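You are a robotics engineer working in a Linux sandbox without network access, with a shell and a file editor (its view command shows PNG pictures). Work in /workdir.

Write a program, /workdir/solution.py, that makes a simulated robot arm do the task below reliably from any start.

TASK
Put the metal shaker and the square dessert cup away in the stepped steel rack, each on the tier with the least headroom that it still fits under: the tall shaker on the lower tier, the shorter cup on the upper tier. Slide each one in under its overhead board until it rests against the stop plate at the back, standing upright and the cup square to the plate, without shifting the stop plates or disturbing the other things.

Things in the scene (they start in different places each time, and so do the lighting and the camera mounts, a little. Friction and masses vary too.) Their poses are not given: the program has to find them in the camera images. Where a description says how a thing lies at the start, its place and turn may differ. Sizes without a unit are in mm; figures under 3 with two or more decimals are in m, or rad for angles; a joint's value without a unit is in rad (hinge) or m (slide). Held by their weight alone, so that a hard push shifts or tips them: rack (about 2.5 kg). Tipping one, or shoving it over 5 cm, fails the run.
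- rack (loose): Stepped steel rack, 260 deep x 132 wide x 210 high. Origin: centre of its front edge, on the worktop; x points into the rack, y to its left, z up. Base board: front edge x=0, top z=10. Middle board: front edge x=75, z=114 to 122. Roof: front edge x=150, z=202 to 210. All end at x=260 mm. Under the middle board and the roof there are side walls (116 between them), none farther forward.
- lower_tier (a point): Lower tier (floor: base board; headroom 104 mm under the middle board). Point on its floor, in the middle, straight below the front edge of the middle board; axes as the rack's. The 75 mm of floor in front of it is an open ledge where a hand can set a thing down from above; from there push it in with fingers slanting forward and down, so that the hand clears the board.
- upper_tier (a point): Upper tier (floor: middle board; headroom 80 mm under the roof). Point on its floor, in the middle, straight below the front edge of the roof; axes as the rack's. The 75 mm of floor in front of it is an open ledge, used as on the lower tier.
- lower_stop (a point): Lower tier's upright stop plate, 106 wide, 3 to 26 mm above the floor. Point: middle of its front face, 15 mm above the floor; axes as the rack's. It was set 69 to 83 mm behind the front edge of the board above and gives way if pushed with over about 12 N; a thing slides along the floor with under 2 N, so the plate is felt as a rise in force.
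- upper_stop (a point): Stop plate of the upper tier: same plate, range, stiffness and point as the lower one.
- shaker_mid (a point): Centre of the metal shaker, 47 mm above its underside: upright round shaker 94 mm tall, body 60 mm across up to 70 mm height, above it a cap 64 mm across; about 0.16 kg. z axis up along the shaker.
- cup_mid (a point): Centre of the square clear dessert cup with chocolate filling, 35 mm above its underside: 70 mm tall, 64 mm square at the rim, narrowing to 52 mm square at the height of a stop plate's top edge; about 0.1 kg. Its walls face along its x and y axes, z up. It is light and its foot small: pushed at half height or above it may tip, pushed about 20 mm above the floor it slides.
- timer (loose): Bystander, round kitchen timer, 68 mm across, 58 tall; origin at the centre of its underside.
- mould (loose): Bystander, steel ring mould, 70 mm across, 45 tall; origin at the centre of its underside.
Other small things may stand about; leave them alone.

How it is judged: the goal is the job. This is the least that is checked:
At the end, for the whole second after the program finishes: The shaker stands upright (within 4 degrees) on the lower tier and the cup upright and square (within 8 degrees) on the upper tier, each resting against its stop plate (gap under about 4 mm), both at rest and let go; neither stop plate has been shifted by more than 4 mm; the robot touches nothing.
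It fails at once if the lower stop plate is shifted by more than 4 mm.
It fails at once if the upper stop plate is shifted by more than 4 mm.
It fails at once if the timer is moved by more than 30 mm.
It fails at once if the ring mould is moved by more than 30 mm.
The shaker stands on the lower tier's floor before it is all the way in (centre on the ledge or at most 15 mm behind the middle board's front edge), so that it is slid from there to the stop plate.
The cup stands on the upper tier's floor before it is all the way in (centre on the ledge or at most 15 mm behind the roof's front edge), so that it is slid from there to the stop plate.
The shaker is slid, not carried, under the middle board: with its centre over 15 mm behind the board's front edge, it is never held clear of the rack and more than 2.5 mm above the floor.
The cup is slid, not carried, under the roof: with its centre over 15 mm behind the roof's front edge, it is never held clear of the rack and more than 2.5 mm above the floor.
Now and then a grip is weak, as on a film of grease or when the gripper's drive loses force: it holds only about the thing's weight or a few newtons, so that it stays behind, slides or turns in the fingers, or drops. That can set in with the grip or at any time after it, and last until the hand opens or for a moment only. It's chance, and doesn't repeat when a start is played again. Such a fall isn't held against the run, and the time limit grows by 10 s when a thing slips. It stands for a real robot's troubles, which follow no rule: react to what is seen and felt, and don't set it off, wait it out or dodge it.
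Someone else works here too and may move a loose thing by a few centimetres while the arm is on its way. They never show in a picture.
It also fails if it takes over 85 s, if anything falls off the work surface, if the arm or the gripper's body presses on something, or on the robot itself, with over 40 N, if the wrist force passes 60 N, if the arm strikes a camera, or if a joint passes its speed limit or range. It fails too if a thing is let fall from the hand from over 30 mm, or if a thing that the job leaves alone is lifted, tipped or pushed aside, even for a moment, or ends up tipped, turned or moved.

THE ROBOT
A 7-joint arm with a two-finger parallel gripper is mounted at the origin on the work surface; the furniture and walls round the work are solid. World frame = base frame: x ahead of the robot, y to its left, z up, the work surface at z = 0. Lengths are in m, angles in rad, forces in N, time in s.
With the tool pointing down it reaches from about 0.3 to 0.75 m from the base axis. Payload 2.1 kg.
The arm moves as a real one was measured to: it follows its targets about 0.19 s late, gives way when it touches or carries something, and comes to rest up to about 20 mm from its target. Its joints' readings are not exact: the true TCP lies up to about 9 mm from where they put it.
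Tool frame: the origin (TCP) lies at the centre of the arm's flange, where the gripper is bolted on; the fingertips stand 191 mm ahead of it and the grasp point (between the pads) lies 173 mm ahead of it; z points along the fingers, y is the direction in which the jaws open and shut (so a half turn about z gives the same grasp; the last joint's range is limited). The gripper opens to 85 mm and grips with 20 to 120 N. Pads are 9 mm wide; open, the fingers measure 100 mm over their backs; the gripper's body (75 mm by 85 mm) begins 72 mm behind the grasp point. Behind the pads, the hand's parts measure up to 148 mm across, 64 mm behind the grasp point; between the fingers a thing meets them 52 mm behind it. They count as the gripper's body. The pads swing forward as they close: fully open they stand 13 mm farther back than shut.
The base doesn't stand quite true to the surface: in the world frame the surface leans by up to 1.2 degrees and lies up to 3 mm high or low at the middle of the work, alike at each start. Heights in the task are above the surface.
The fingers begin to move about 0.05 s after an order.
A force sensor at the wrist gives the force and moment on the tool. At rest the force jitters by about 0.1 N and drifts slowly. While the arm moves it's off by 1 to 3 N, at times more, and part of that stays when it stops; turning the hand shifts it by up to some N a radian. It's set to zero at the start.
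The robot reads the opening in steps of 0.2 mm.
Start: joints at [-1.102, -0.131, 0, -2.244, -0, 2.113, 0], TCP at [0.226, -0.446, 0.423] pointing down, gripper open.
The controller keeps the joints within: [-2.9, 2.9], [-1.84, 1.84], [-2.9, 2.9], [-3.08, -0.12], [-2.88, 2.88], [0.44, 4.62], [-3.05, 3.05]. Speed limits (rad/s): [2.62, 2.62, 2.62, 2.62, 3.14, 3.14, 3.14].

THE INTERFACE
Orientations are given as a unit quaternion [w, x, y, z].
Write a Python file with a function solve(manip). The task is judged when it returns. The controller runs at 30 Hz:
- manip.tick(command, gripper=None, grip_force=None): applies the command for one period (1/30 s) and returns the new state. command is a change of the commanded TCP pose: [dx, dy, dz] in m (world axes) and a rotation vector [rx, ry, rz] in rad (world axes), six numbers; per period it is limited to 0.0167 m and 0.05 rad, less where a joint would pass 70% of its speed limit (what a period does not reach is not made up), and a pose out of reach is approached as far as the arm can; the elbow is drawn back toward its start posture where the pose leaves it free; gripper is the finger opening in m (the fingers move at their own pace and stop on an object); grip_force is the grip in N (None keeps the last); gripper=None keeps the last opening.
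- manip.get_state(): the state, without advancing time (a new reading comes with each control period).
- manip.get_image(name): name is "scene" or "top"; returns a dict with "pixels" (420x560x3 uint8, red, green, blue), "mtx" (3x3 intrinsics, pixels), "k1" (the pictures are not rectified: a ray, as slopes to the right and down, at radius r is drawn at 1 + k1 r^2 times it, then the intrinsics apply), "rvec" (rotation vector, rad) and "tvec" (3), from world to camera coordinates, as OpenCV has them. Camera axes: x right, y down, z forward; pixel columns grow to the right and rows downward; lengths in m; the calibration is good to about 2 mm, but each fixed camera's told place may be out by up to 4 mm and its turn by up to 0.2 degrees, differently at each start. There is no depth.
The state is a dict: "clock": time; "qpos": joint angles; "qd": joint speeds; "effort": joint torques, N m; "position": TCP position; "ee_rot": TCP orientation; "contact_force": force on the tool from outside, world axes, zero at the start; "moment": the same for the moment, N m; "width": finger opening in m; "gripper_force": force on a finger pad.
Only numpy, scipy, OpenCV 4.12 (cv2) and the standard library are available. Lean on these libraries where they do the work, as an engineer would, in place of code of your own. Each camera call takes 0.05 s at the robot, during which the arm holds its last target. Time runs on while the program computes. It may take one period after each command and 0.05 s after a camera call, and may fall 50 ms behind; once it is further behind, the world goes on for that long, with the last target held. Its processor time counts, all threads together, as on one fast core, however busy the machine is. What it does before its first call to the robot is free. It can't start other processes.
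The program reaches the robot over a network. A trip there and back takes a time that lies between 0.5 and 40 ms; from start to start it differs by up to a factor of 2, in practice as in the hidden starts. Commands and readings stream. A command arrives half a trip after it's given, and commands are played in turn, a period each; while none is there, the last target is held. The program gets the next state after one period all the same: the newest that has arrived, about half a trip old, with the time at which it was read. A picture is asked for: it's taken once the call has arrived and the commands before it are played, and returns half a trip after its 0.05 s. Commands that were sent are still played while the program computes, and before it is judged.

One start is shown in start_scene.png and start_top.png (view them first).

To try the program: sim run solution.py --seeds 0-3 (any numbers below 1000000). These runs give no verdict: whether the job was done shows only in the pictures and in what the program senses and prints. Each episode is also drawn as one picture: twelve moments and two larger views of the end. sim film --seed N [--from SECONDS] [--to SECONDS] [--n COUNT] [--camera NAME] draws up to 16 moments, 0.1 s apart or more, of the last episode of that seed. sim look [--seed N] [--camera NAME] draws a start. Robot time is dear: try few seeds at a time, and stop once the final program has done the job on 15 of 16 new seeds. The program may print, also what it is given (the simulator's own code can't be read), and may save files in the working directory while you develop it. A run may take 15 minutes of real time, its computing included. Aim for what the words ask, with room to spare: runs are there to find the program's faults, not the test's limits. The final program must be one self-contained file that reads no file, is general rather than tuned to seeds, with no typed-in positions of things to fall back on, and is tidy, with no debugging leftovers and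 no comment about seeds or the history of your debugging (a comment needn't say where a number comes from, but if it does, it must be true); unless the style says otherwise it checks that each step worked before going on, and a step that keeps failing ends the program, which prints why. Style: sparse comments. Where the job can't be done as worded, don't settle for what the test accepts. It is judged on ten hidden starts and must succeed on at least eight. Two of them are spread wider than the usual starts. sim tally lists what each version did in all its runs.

View /workdir/start_scene.png

View /workdir/start_top.png

```bash
cd /workdir; ls -la; sim --help; sim run --help; sim look --help; sim film --help; nproc; python3 -c "import numpy,scipy,cv2,sys;print(sys.version,numpy.__version__,scipy.__version__,cv2.__version__)"
```

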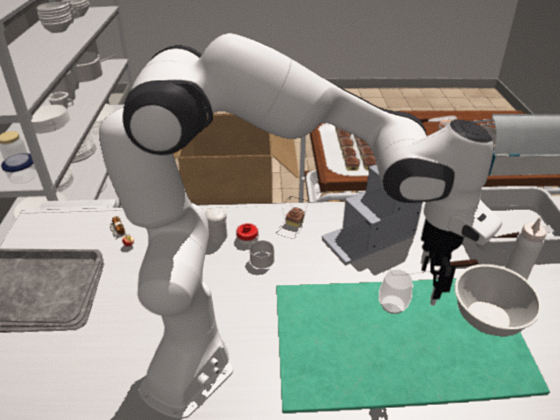

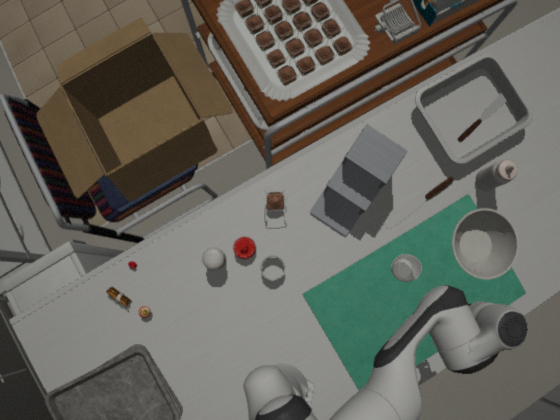

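```text
total 752
drwxr-xr-x  3 agent agent   4096 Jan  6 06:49 .
drwxr-xr-x 23 root  root    4096 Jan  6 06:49 ..
drwxr-xr-x  2 agent agent   4096 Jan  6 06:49 pics
-rw-r--r--  1 agent agent 389225 Jan  1  1970 start_scene.png
-rw-r--r--  1 agent agent 363698 Jan  1  1970 start_top.png
usage: sim [-h] {run,look,film,tally} ...

positional arguments:
  {run,look,film,tally}

options:
  -h, --help            show this help message and exit
usage: sim run [-h] [--seeds SEEDS] [--film] program

positional arguments:
  program

options:
  -h, --help     show this help message and exit
  --seeds SEEDS
  --film
usage: sim look [-h] [--seed SEED] [--camera CAMERA]

options:
  -h, --help       show this help message and exit
  --seed SEED
  --camera CAMERA
usage: sim film [-h] [--seed SEED] [--from START] [--to STOP] [--n N]
                [--camera CAMERA]

options:
  -h, --help       show this help message and exit
  --seed SEED
  --from START
  --to STOP
  --n N
  --camera CAMERA
4
3.13.15 (main, Aug  5 2026, 12:25:43) [GCC 15.3.0] 2.3.5 1.16.1 4.12.0
```

```bash
cd /workdir; mkdir -p d; cat > grab.py <<'E'
import numpy as np, pickle, time, os
def solve(manip):
    s=manip.get_state()
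    out={'state':s}
    for n in('top','scene'):
        out[n]=[manip.get_image(n) for i in range(3)]
    print(s)
    for n in('top','scene'):
        print({k:v for k,v in out[n][0].items() if k!='pixels'})
    k=len(os.listdir('/workdir/d'))
    pickle.dump(out,open('/workdir/d/g%03d.pkl'%k,'wb'))
E
time sim run grab.py --seeds 0-1; ls d pics; sim look --seed 2; sim tally
```

```text
seed 0: ran (1.74 s)
  peaks (forces smoothed over 0.04 s; joint_speed as a share of its limit): {'wrist_N': 0.06, 'joint_speed': 0.0}
  printed:
    {'clock': 0.0, 'qpos': array([-1.10203031e+00, -1.28372050e-01,  4.93411519e-05, -2.24483771e+00,
           -1.20183218e-07,  2.11258988e+00,  5.77339694e-05]), 'qd': array([-8.29941144e-04, -1.92792565e-04, -1.14141804e-03,  2.75581520e-04,
            4.39432267e-04,  9.56207996e-04,  3.26825197e-05]), 'effort': array([-3.34962024e-01, -2.65488293e+01, -4.89471838e-01,  2.36151385e+01,
            6.82809031e-01,  2.53078705e+00, -1.59746410e-02]), 'position': array([ 0.22591687, -0.44605524,  0.42082227]), 'ee_rot': array([-0.00101176,  0.85198958, -0.52355515, -0.0016528 ]), 'contact_force': array([0., 0., 0.]), 'moment': array([-0.00192328, -0.00124405, -0.00289292]), 'gripper_force': 0.0, 'width': 0.085466}
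    {'mtx': array([[529.12007875,   0.        , 276.92923025],
           [  0.        , 529.12007875, 213.22660166],
           [  0.        ,   0.        ,   1.        ]]), 'k1': -0.18873067941339888, 'rvec': array([ 2.16521441, -2.1580682 ,  0.09196185]), 'tvec': array([0.04394364, 0.50545185, 1.5096265 ])}
    {'mtx': array([[473.40165805,   0.        , 283.13345611],
           [  0.        , 473.40165805, 204.60189624],
           [  0.        ,   0.        ,   1.        ]]), 'k1': -0.09988890743761142, 'rvec': array([ 1.9096339 , -1.22907339,  0.57030997]), 'tvec': array([-0.18736397,  0.34431547,  1.07335065])}
seed 1: ran (1.78 s)
  peaks (forces smoothed over 0.04 s; joint_speed as a share of its limit): {'wrist_N': 0.06, 'joint_speed': 0.0}
  printed:
    {'clock': 0.0, 'qpos': array([-1.10199329e+00, -1.28338121e-01, -2.28949141e-06, -2.24487456e+00,
            1.03381122e-05,  2.11268781e+00, -1.54429650e-05]), 'qd': array([-0.00070289,  0.00012988,  0.00051623,  0.00102722,  0.0005485 ,
            0.0002967 ,  0.0002816 ]), 'effort': array([-3.34287955e-01, -2.65438136e+01, -4.87060601e-01,  2.36211091e+01,
            6.87276966e-01,  2.53271344e+00, -1.60531736e-02]), 'position': array([ 0.22591263, -0.44606276,  0.42079698]), 'ee_rot': array([-0.00101136,  0.85200364, -0.52353233, -0.00163712]), 'contact_force': array([0., 0., 0.]), 'moment': array([ 0.00285476, -0.00653157,  0.00193243]), 'gripper_force': 0.0, 'width': 0.085466}
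    {'mtx': array([[529.12007875,   0.        , 276.92923025],
           [  0.        , 529.12007875, 213.22660166],
           [  0.        ,   0.        ,   1.        ]]), 'k1': -0.18873067941339888, 'rvec': array([ 2.15390348, -2.19703084,  0.07290352]), 'tvec': array([0.03518551, 0.47271706, 1.51767921])}
    {'mtx': array([[473.40165805,   0.        , 283.13345611],
           [  0.        , 473.40165805, 204.60189624],
           [  0.        ,   0.        ,   1.        ]]), 'k1': -0.09988890743761142, 'rvec': array([ 1.92350184, -1.20148607,  0.58816383]), 'tvec': array([-0.18786617,  0.36277351,  1.05646855])}
2 run
d:
g000.pkl
g001.pkl

pics:
picture: /workdir/pics/look_1.png
version 1, grab.py: 2 runs, on seeds 0-1; peak wrist force 0 N, highest fall 0 mm, largest shift of a thing to be left alone 0 mm
The program as it stands hasn't run.

real	0m17.173s
user	0m0.035s
sys	0m0.004s
```

View /workdir/pics/look_1.png

```bash
cd /workdir; cat > v.py <<'E'
import pickle,cv2,numpy as np,sys
for k in (0,1):
    o=pickle.load(open('d/g%03d.pkl'%k,'rb'))
    for n in('top','scene'):
        c=o[n][0];R=cv2.Rodrigues(c['rvec'])[0];print(n,-R.T@c['tvec'],R[2])
        print(np.std(o[n][0]['pixels'].astype(float)-o[n][1]['pixels']))
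    im=np.hstack([o[n][0]['pixels'] for n in('top','scene')])
    cv2.imwrite('pics/g%d.png'%k,cv2.resize(im[:,:,::-1],None,fx=1.7,fy=1.7,interpolation=cv2.INTER_CUBIC))
E
python3 v.py; ls pics
```

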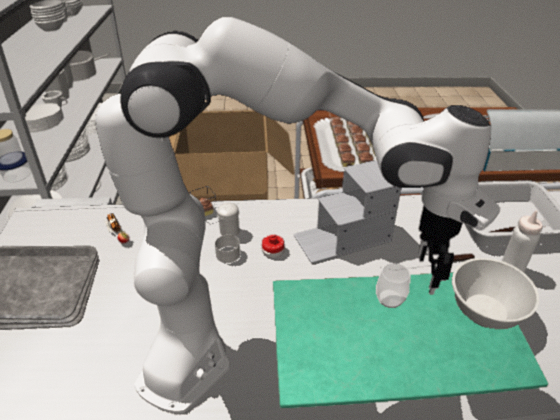

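```text
top [0.35227226 0.0089437  1.55044313] [ 0.07878278  0.01097594 -0.99683138]
2.1756313920124297
scene [-0.47983604 -0.46740839  0.9134062 ] [ 0.71726976  0.36961383 -0.59068579]
2.9971699887984116
top [0.35000877 0.02033565 1.5535331 ] [ 0.10112851  0.01646157 -0.99473717]
2.0930803462597454
scene [-0.49512003 -0.48512343  0.90843351] [ 0.71361211  0.36819139 -0.59598058]
2.9479446452937257
g0.png
g1.png
look_1.png
```

View /workdir/pics/g0.png

View /workdir/pics/g1.png

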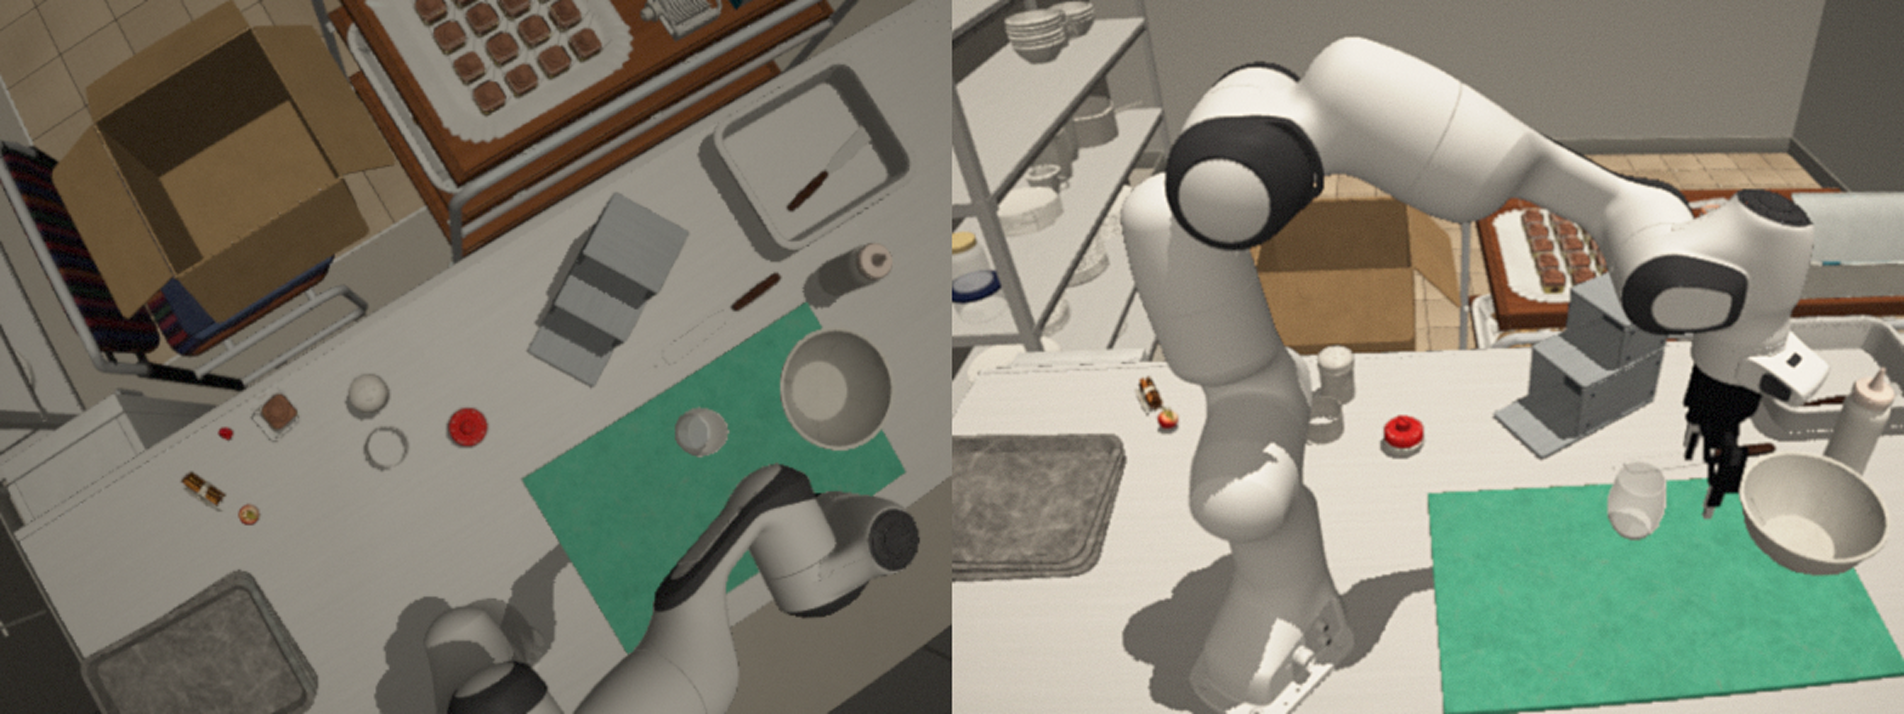

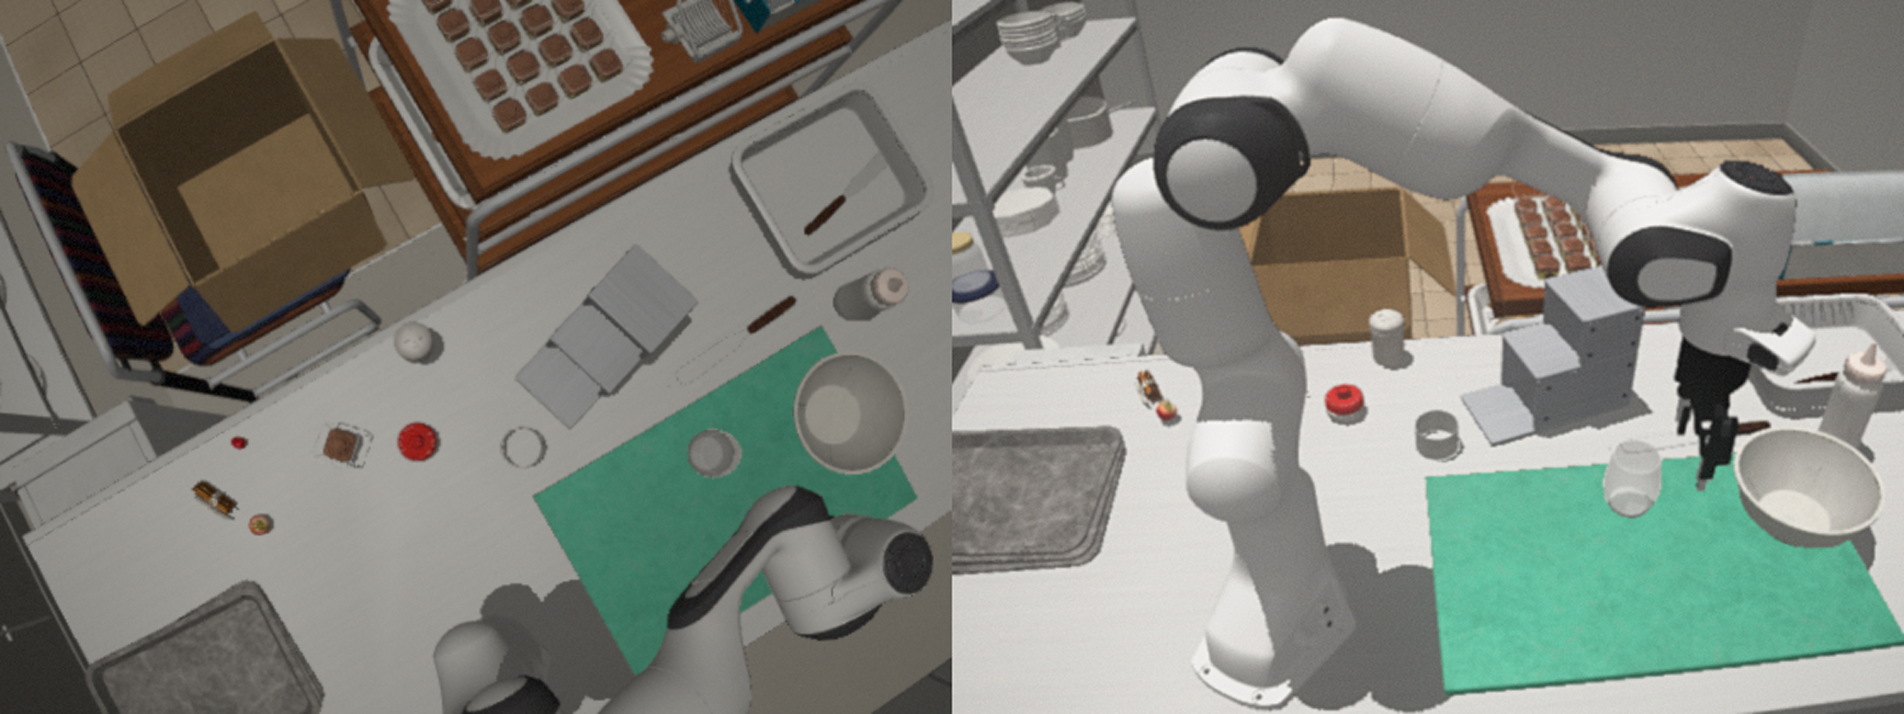

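```bash
cd /workdir; sed -i 's/^    print(s)$//; s/^        print({k.*/        pass/; s/range(3)/range(2)/' grab.py; sim run grab.py --seeds 2-15 | grep -c ran; cat > common.py <<'E'
import pickle,cv2,numpy as np
def load(k): return pickle.load(open('/workdir/d/g%03d.pkl'%k,'rb'))
def proj(c,P):
    P=np.asarray(P,float);R=cv2.Rodrigues(c['rvec'])[0];q=P@R.T+c['tvec'];u=q[...,:2]/q[...,2:]
    u=u*(1+c['k1']*(u**2).sum(-1,keepdims=True));K=c['mtx']
    return u*K[0,0]+K[:2,2]
def ortho(c,z,x0=.25,x1=.85,y0=-.4,y1=.55,res=.001,img=None):
    X,Y=np.meshgrid(np.arange(x1,x0,-res),np.arange(y1,y0,-res),indexing='ij')
    uv=proj(c,np.stack([X,Y,0*X+z],-1)).astype(np.float32)
    return cv2.remap(c['pixels'] if img is None else img,uv[...,0],uv[...,1],cv2.INTER_CUBIC)
E
cat > v.py <<'E'
from common import *
ims=[]
for k in range(16):
    o=load(k);im=ortho(o['top'][0],0,res=.002).copy();cv2.putText(im,str(k),(5,20),0,.7,(255,255,0),2);ims.append(im)
cv2.imwrite('pics/a.png',np.vstack([np.hstack(ims[i:i+4]) for i in range(0,16,4)])[:,:,::-1])
ims=[cv2.resize(load(k)['scene'][0]['pixels'][140:320,150:450],None,fx=1.6,fy=1.6) for k in range(16)]
cv2.imwrite('pics/b.png',np.vstack([np.hstack(ims[i:i+4]) for i in range(0,16,4)])[:,:,::-1])
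E
python3 v.py
```

View /workdir/pics/a.png

View /workdir/pics/b.png

```text
14
```

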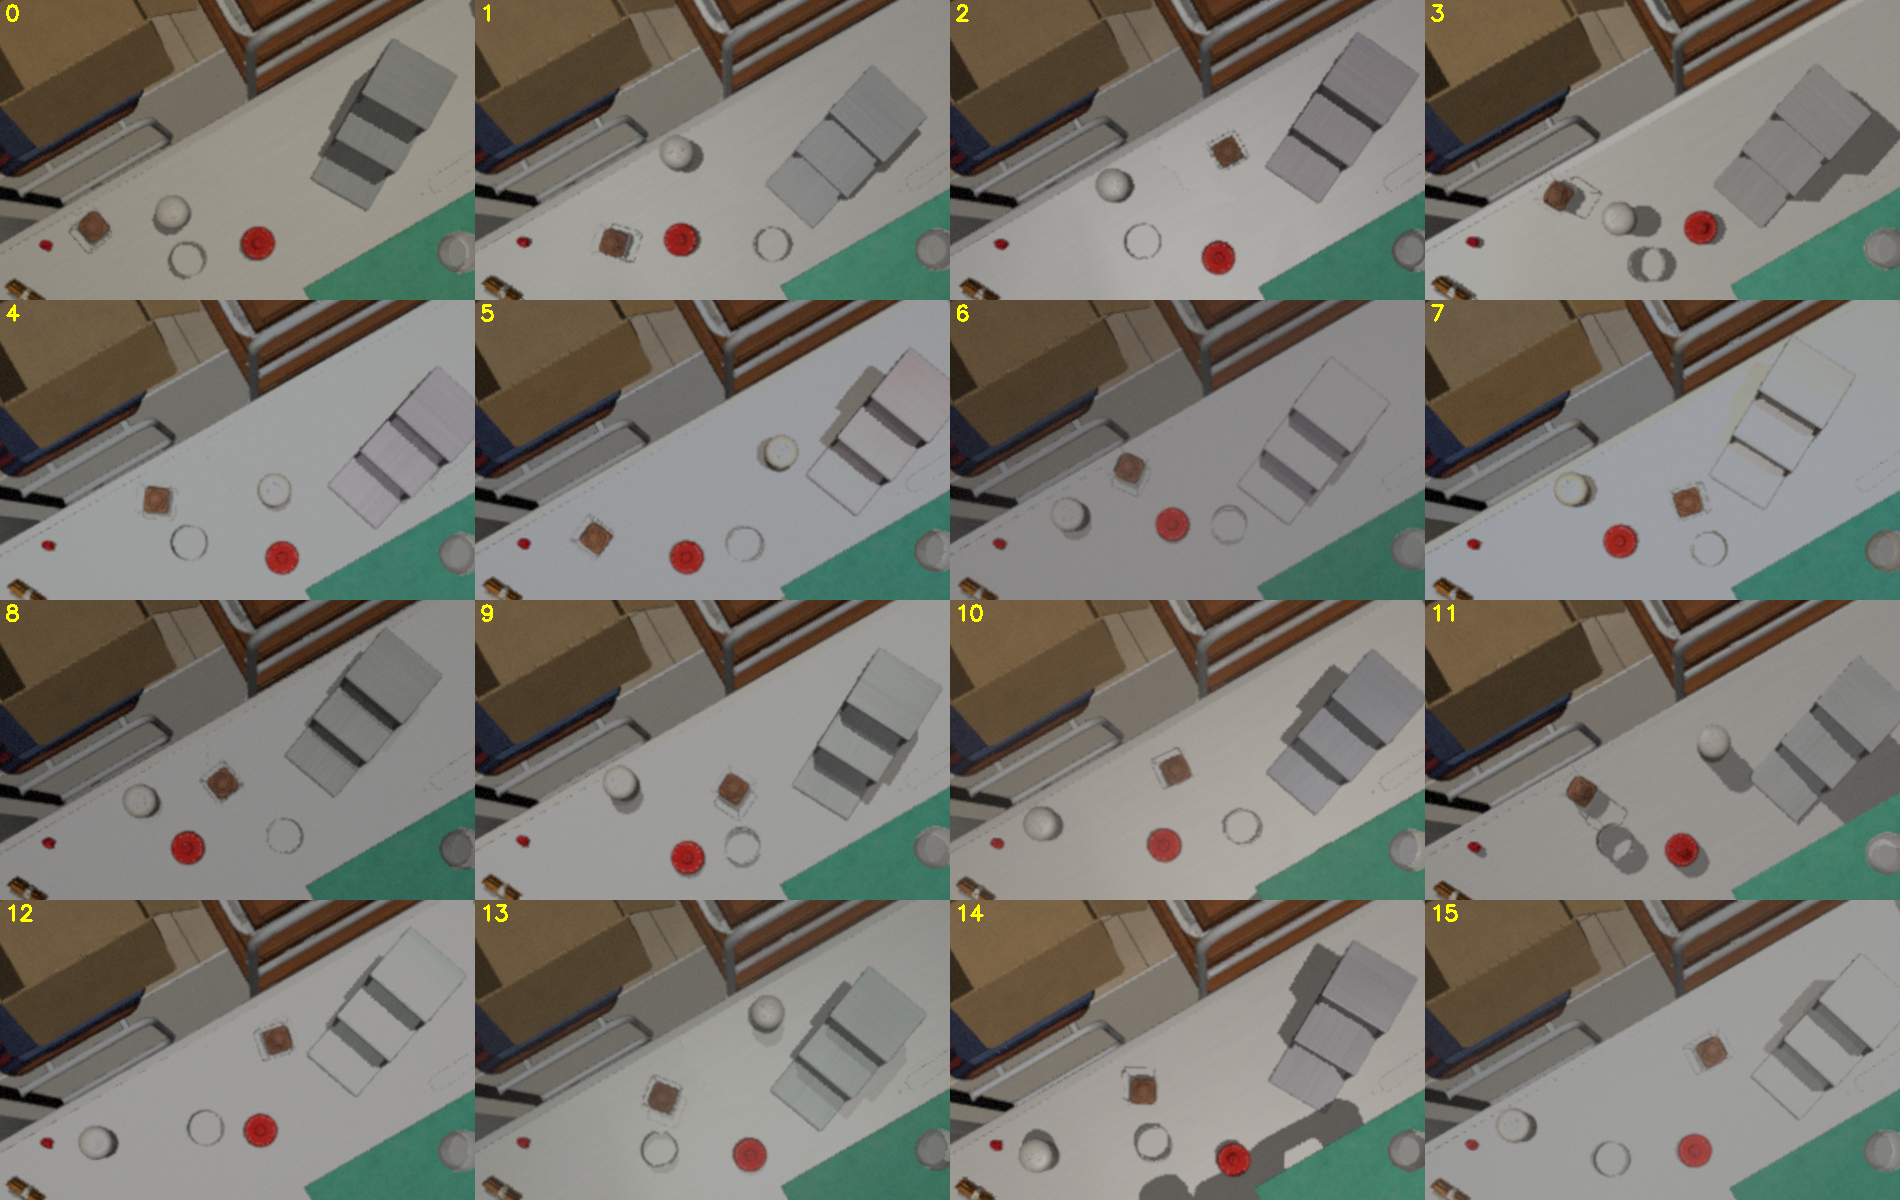

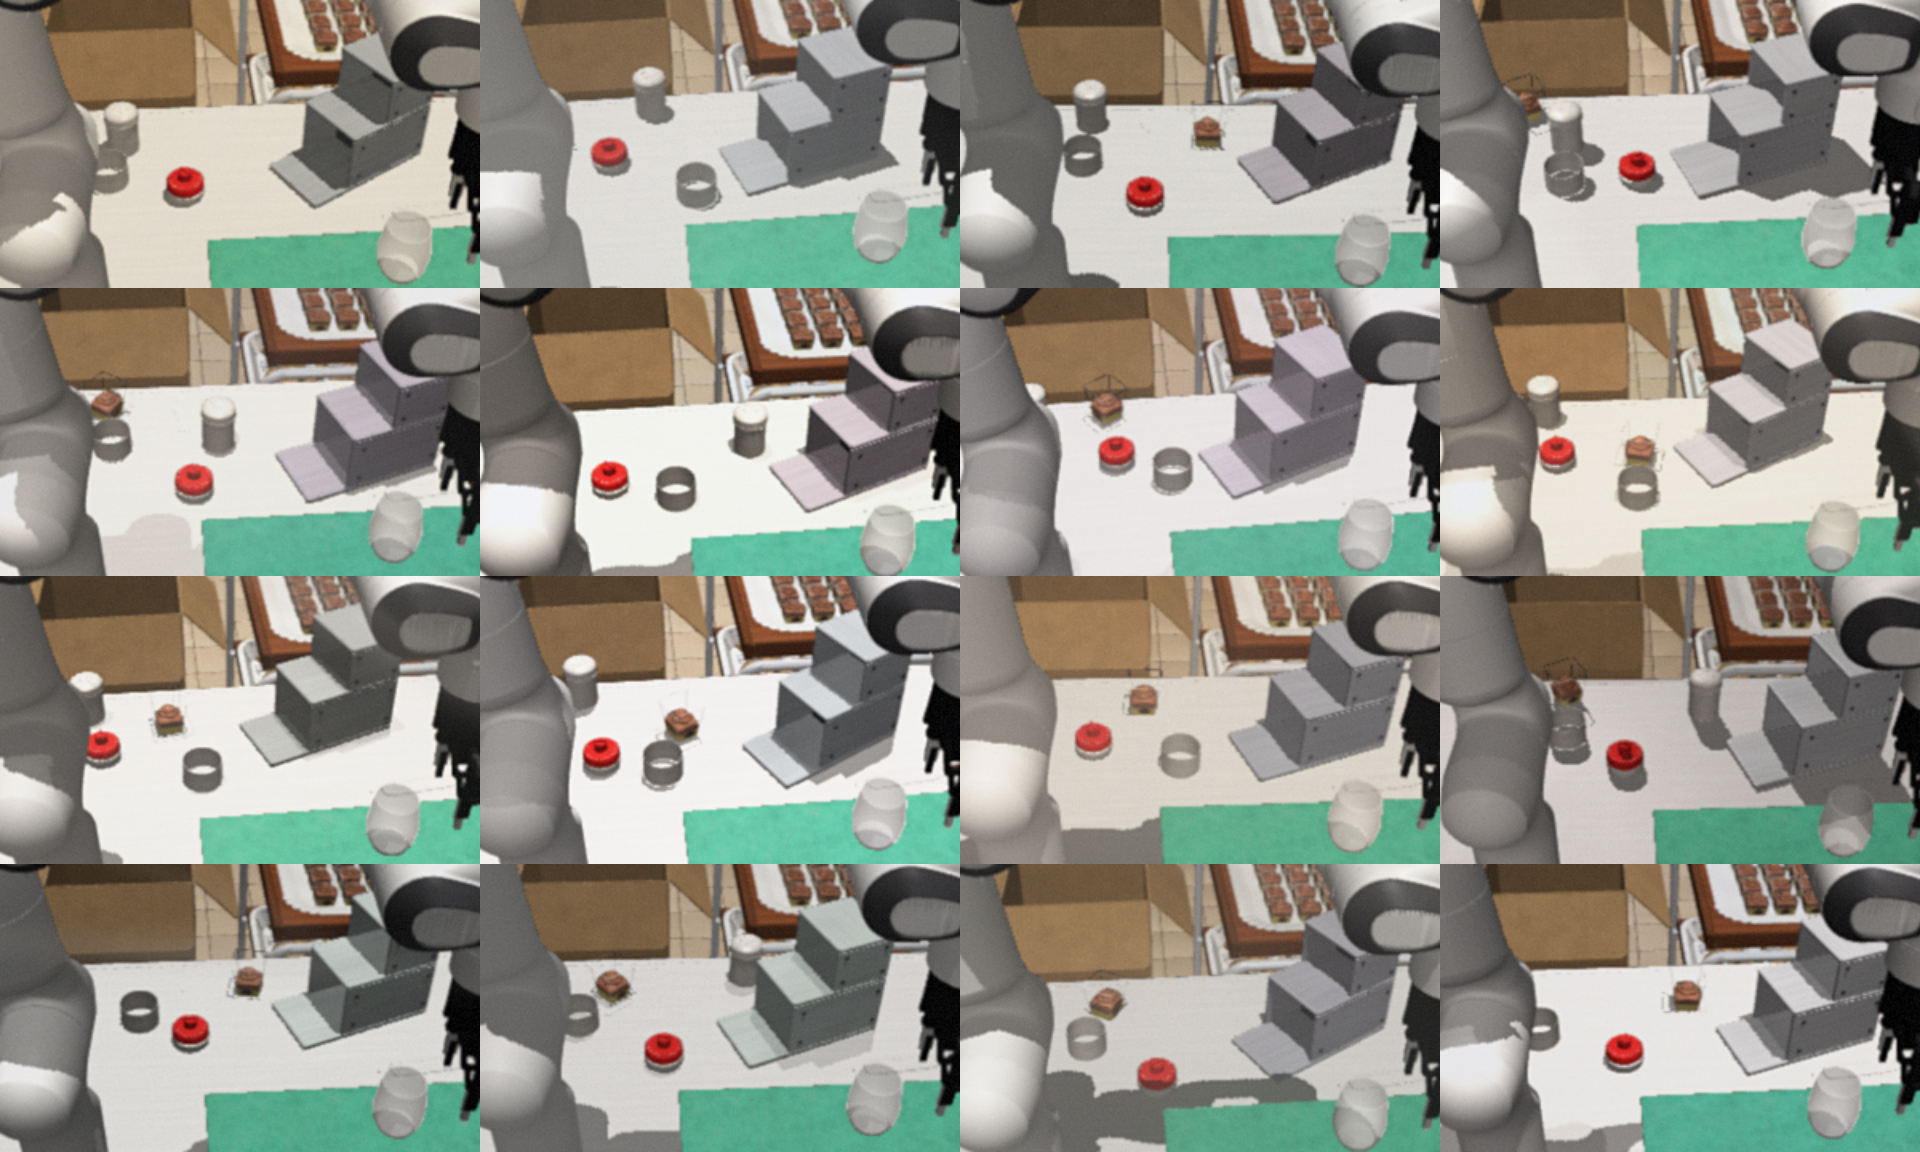

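```bash
cd /workdir; cat > v.py <<'E'
from common import *
cup=[(93,228),(613,244),(1227,151),(1557,195),(157,500),(595,538),(1129,468),(1688,502),(222,784),(733,789),(1174,769),(1581,791),(276,1040),(663,1097),(1142,1090),(1711,1052)]
sh=[(172,212),(677,153),(1113,185),(1619,217),(274,490),(781,452),(1069,515),(1571,489),(140,800),(620,782),(1042,823),(1713,741),(96,1142),(766,1013),(1037,1154),(1514,1125)]
mo=[(187,259),(773,244),(1142,241),(1652,265),(189,542),(744,543),(1229,524),(1709,548),(285,835),(742,847),(1241,826),(1614,843),(205,1127),(659,1149),(1152,1142),(1612,1158)]
rows=[]
for L in(cup,sh,mo):
  ims=[]
  for k,(u,v) in enumerate(L):
    x=.85-(v%300)*.002;y=.55-(u%475)*.002
    o=load(k);c=o['top'][0];p=np.round(proj(c,[x,y,0])).astype(int)
    im=(c['pixels'].astype(float)+o['top'][1]['pixels'])[p[1]-20:p[1]+20,p[0]-20:p[0]+20]/2
    im=np.clip(im*200/np.median(im),0,255).astype(np.uint8)
    ims.append(cv2.resize(im,None,fx=6,fy=6,interpolation=cv2.INTER_CUBIC))
  rows+= [np.hstack(ims[:8]),np.hstack(ims[8:])]
cv2.imwrite('pics/a.png',np.vstack(rows)[:,:,::-1])
E
python3 v.py
```

View /workdir/pics/a.png

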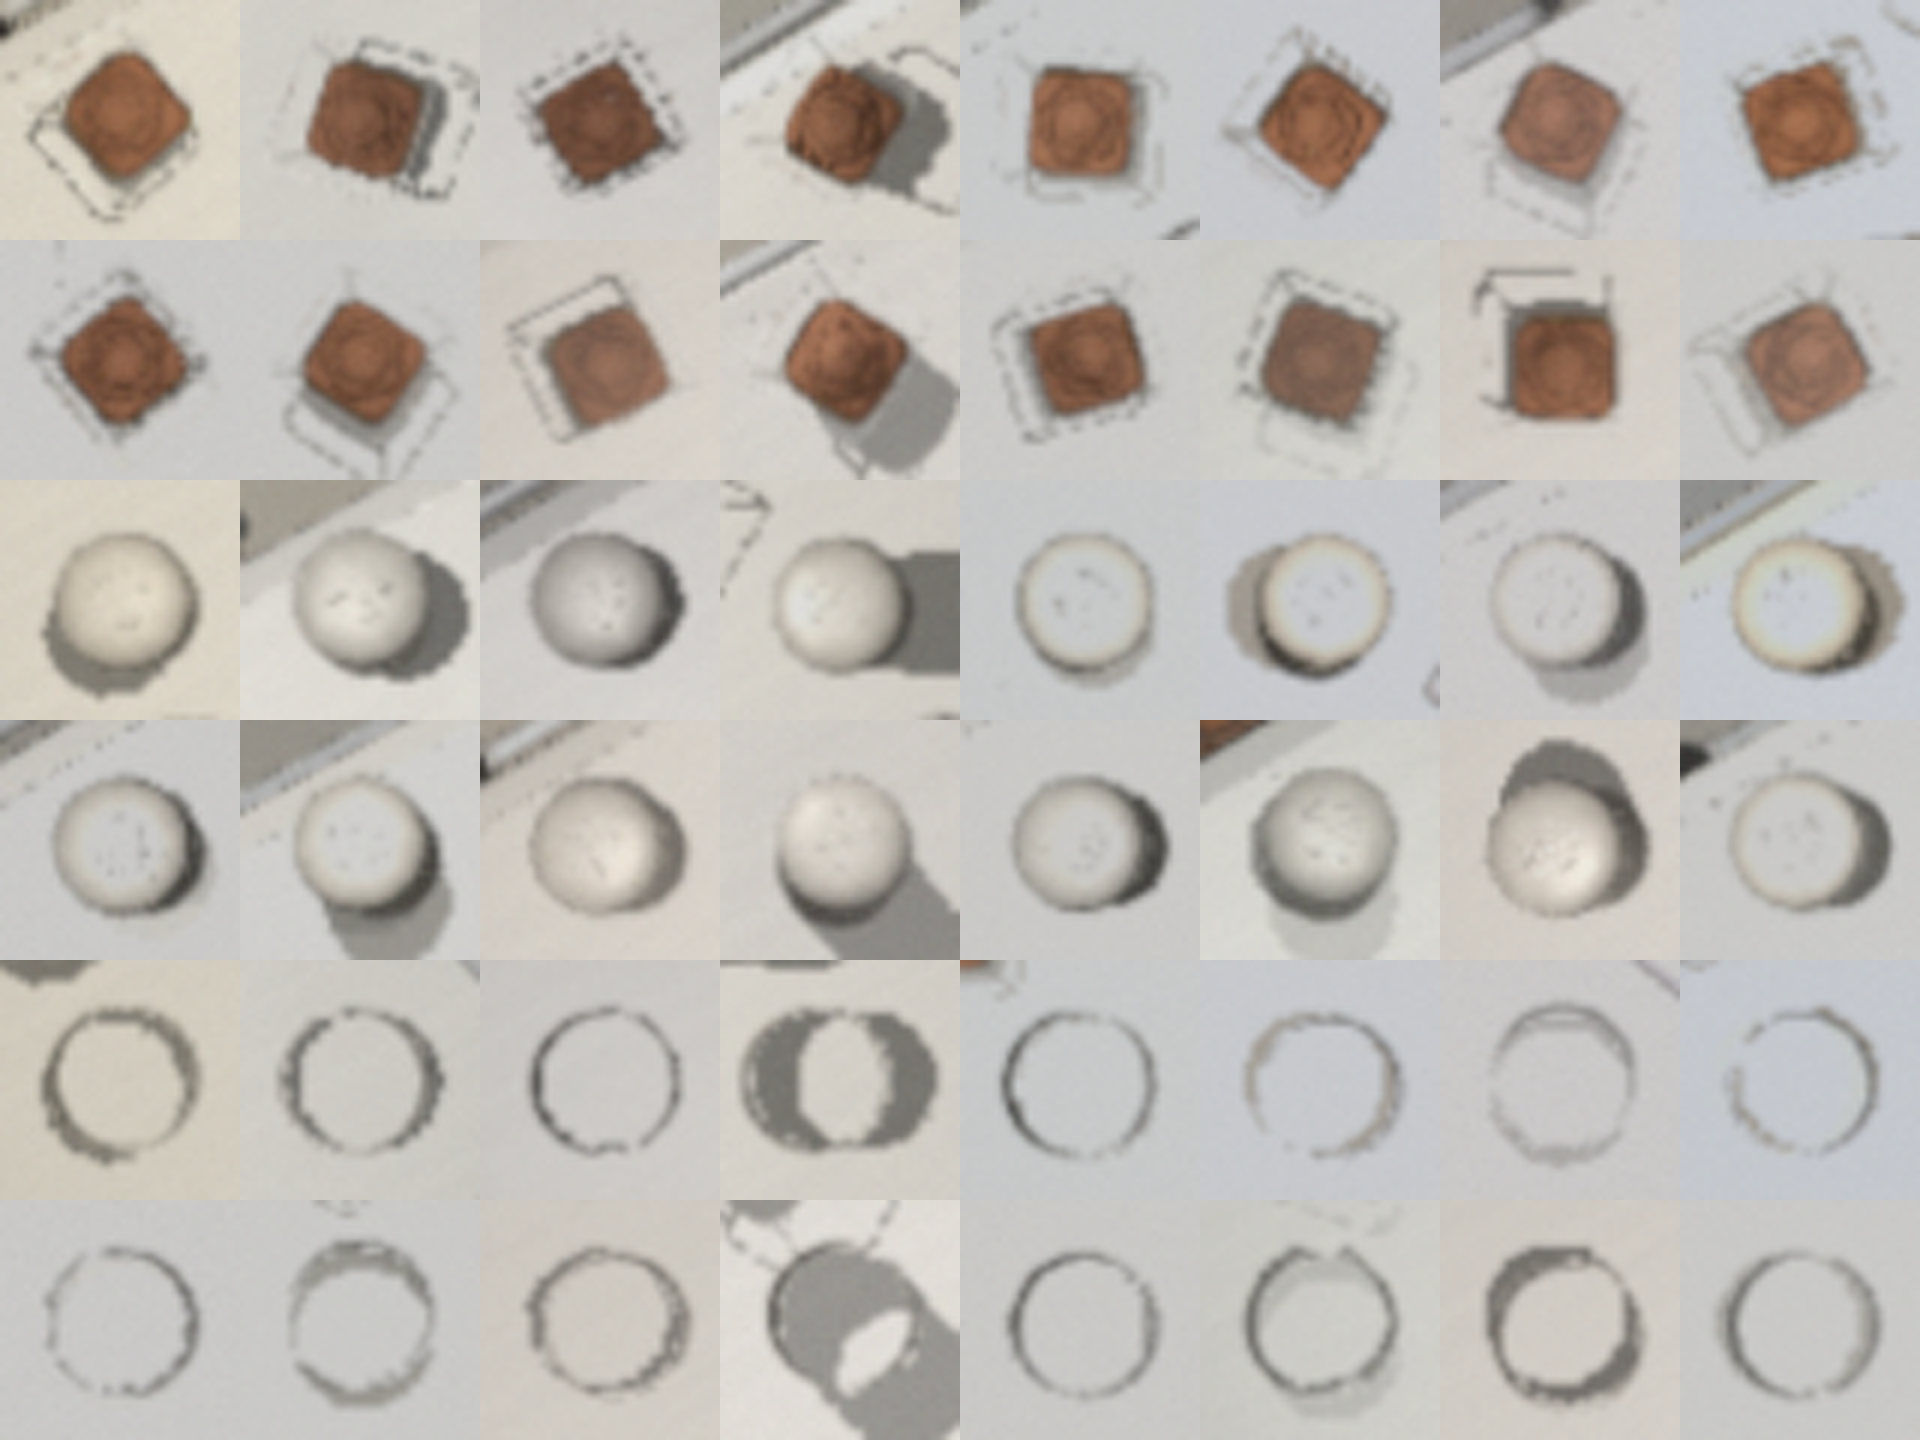

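```bash
cd /workdir; cat > exp1.py <<'E'
import numpy as np, pickle
from scipy.spatial.transform import Rotation as Rot
def hand(yaw,tilt=0):
    return Rot.from_euler('z',yaw)*Rot.from_euler('y',-tilt)*Rot.from_euler('x',np.pi)
def solve(m):
    s=m.get_state();log=[];ims=[]
    R=Rot.from_quat(s['ee_rot'],scalar_first=True);p=s['position'].copy()
    st={'p':p,'R':R,'s':s,'tag':''}
    def tick(p,R,g=None):
        s=m.tick(np.r_[p-st['p'],(R*st['R'].inv()).as_rotvec()],g);st.update(p=p.copy(),R=R,s=s)
        log.append(dict(s,cp=p.copy(),cq=R.as_quat(scalar_first=True),tag=st['tag']));return s
    def tip(): return st['p']+st['R'].apply([0,0,.191])
    def move(t,R,T,hold=.7,g=None):
        t0=tip();R0=st['R'];rv=(R*R0.inv()).as_rotvec();n=int(T*30)
        for i in range(1,n+1+int(hold*30)):
            u=min(i/n,1);u=u**3*(10-15*u+6*u*u);Ri=Rot.from_rotvec(rv*u)*R0
            tick(t0+(np.array(t)-t0)*u-Ri.apply([0,0,.191]),Ri,g)
    def snap(): ims.append({'state':st['s'],'top':[m.get_image('top')],'scene':[m.get_image('scene')]})
    def touch():
        st['tag']='touch';f0=st['s']['contact_force'].copy()
        for i in range(150):
            s=tick(st['p']-[0,0,.0006],st['R'])
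            if s['contact_force'][2]-f0[2]>6:break
        for i in range(10):tick(st['p'],st['R'])
        st['tag']='move'
    snap();st['tag']='move'
    move([.42,-.1,.27],hand(-.6),1.6,g=.085);snap()
    move([.48,.2,.14],hand(-.6),1.6);snap()
    move([.48,.2,.03],hand(-.6),1.,g=0);snap();touch()
    st['tag']='steps'
    move([.48,.2,.04],hand(-.6),.6)
    for d in([.002,0,0],[.002,0,0],[.002,0,0],[-.002,0,0],[-.002,0,0],[-.004,0,0],[0,.003,0],[0,.003,0]):
        move(tip()+d,hand(-.6),.1,.5)
    st['tag']='move'
    move([.48,.25,.14],hand(-.6),.8,0)
    move([.48,.3,.12],hand(-.6,.9),1.5,g=.085);snap()
    move([.5,-.02,.16],hand(-.6,.9),1.6,g=.025);snap()
    move([.44,-.1,.06],hand(-.6,.0),1.6,g=0);snap()
    move([.42,-.12,.025],hand(-.6,.0),.6);touch()
    move([.42,-.12,.14],hand(-.6,.0),.8,0)
    move([.34,.27,.14],hand(-.6,.0),1.6,0)
    move([.34,.27,.025],hand(-.6,.0),.8);touch()
    move([.34,.27,.14],hand(-.6,.0),.8,0)
    move([.6,.1,.14],hand(-.6,.0),1.4,0)
    move([.6,.1,.025],hand(-.6,.0),.8);touch();snap()
    move([.6,.1,.1],hand(-.6,.0),.8,0)
    pickle.dump((log,ims),open('/workdir/e1.pkl','wb'))
E
sim run exp1.py --seeds 12; ls pics
```

```text
seed 12: ran (40.33 s)
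  peaks (forces smoothed over 0.04 s; joint_speed as a share of its limit): {'wrist_N': 12.96, 'joint_speed': 0.72}
seed 12 drawn, picture: /workdir/pics/film_17_12.png
1 run
a.png
b.png
film_17_12.png
g0.png
g1.png
look_1.png
```

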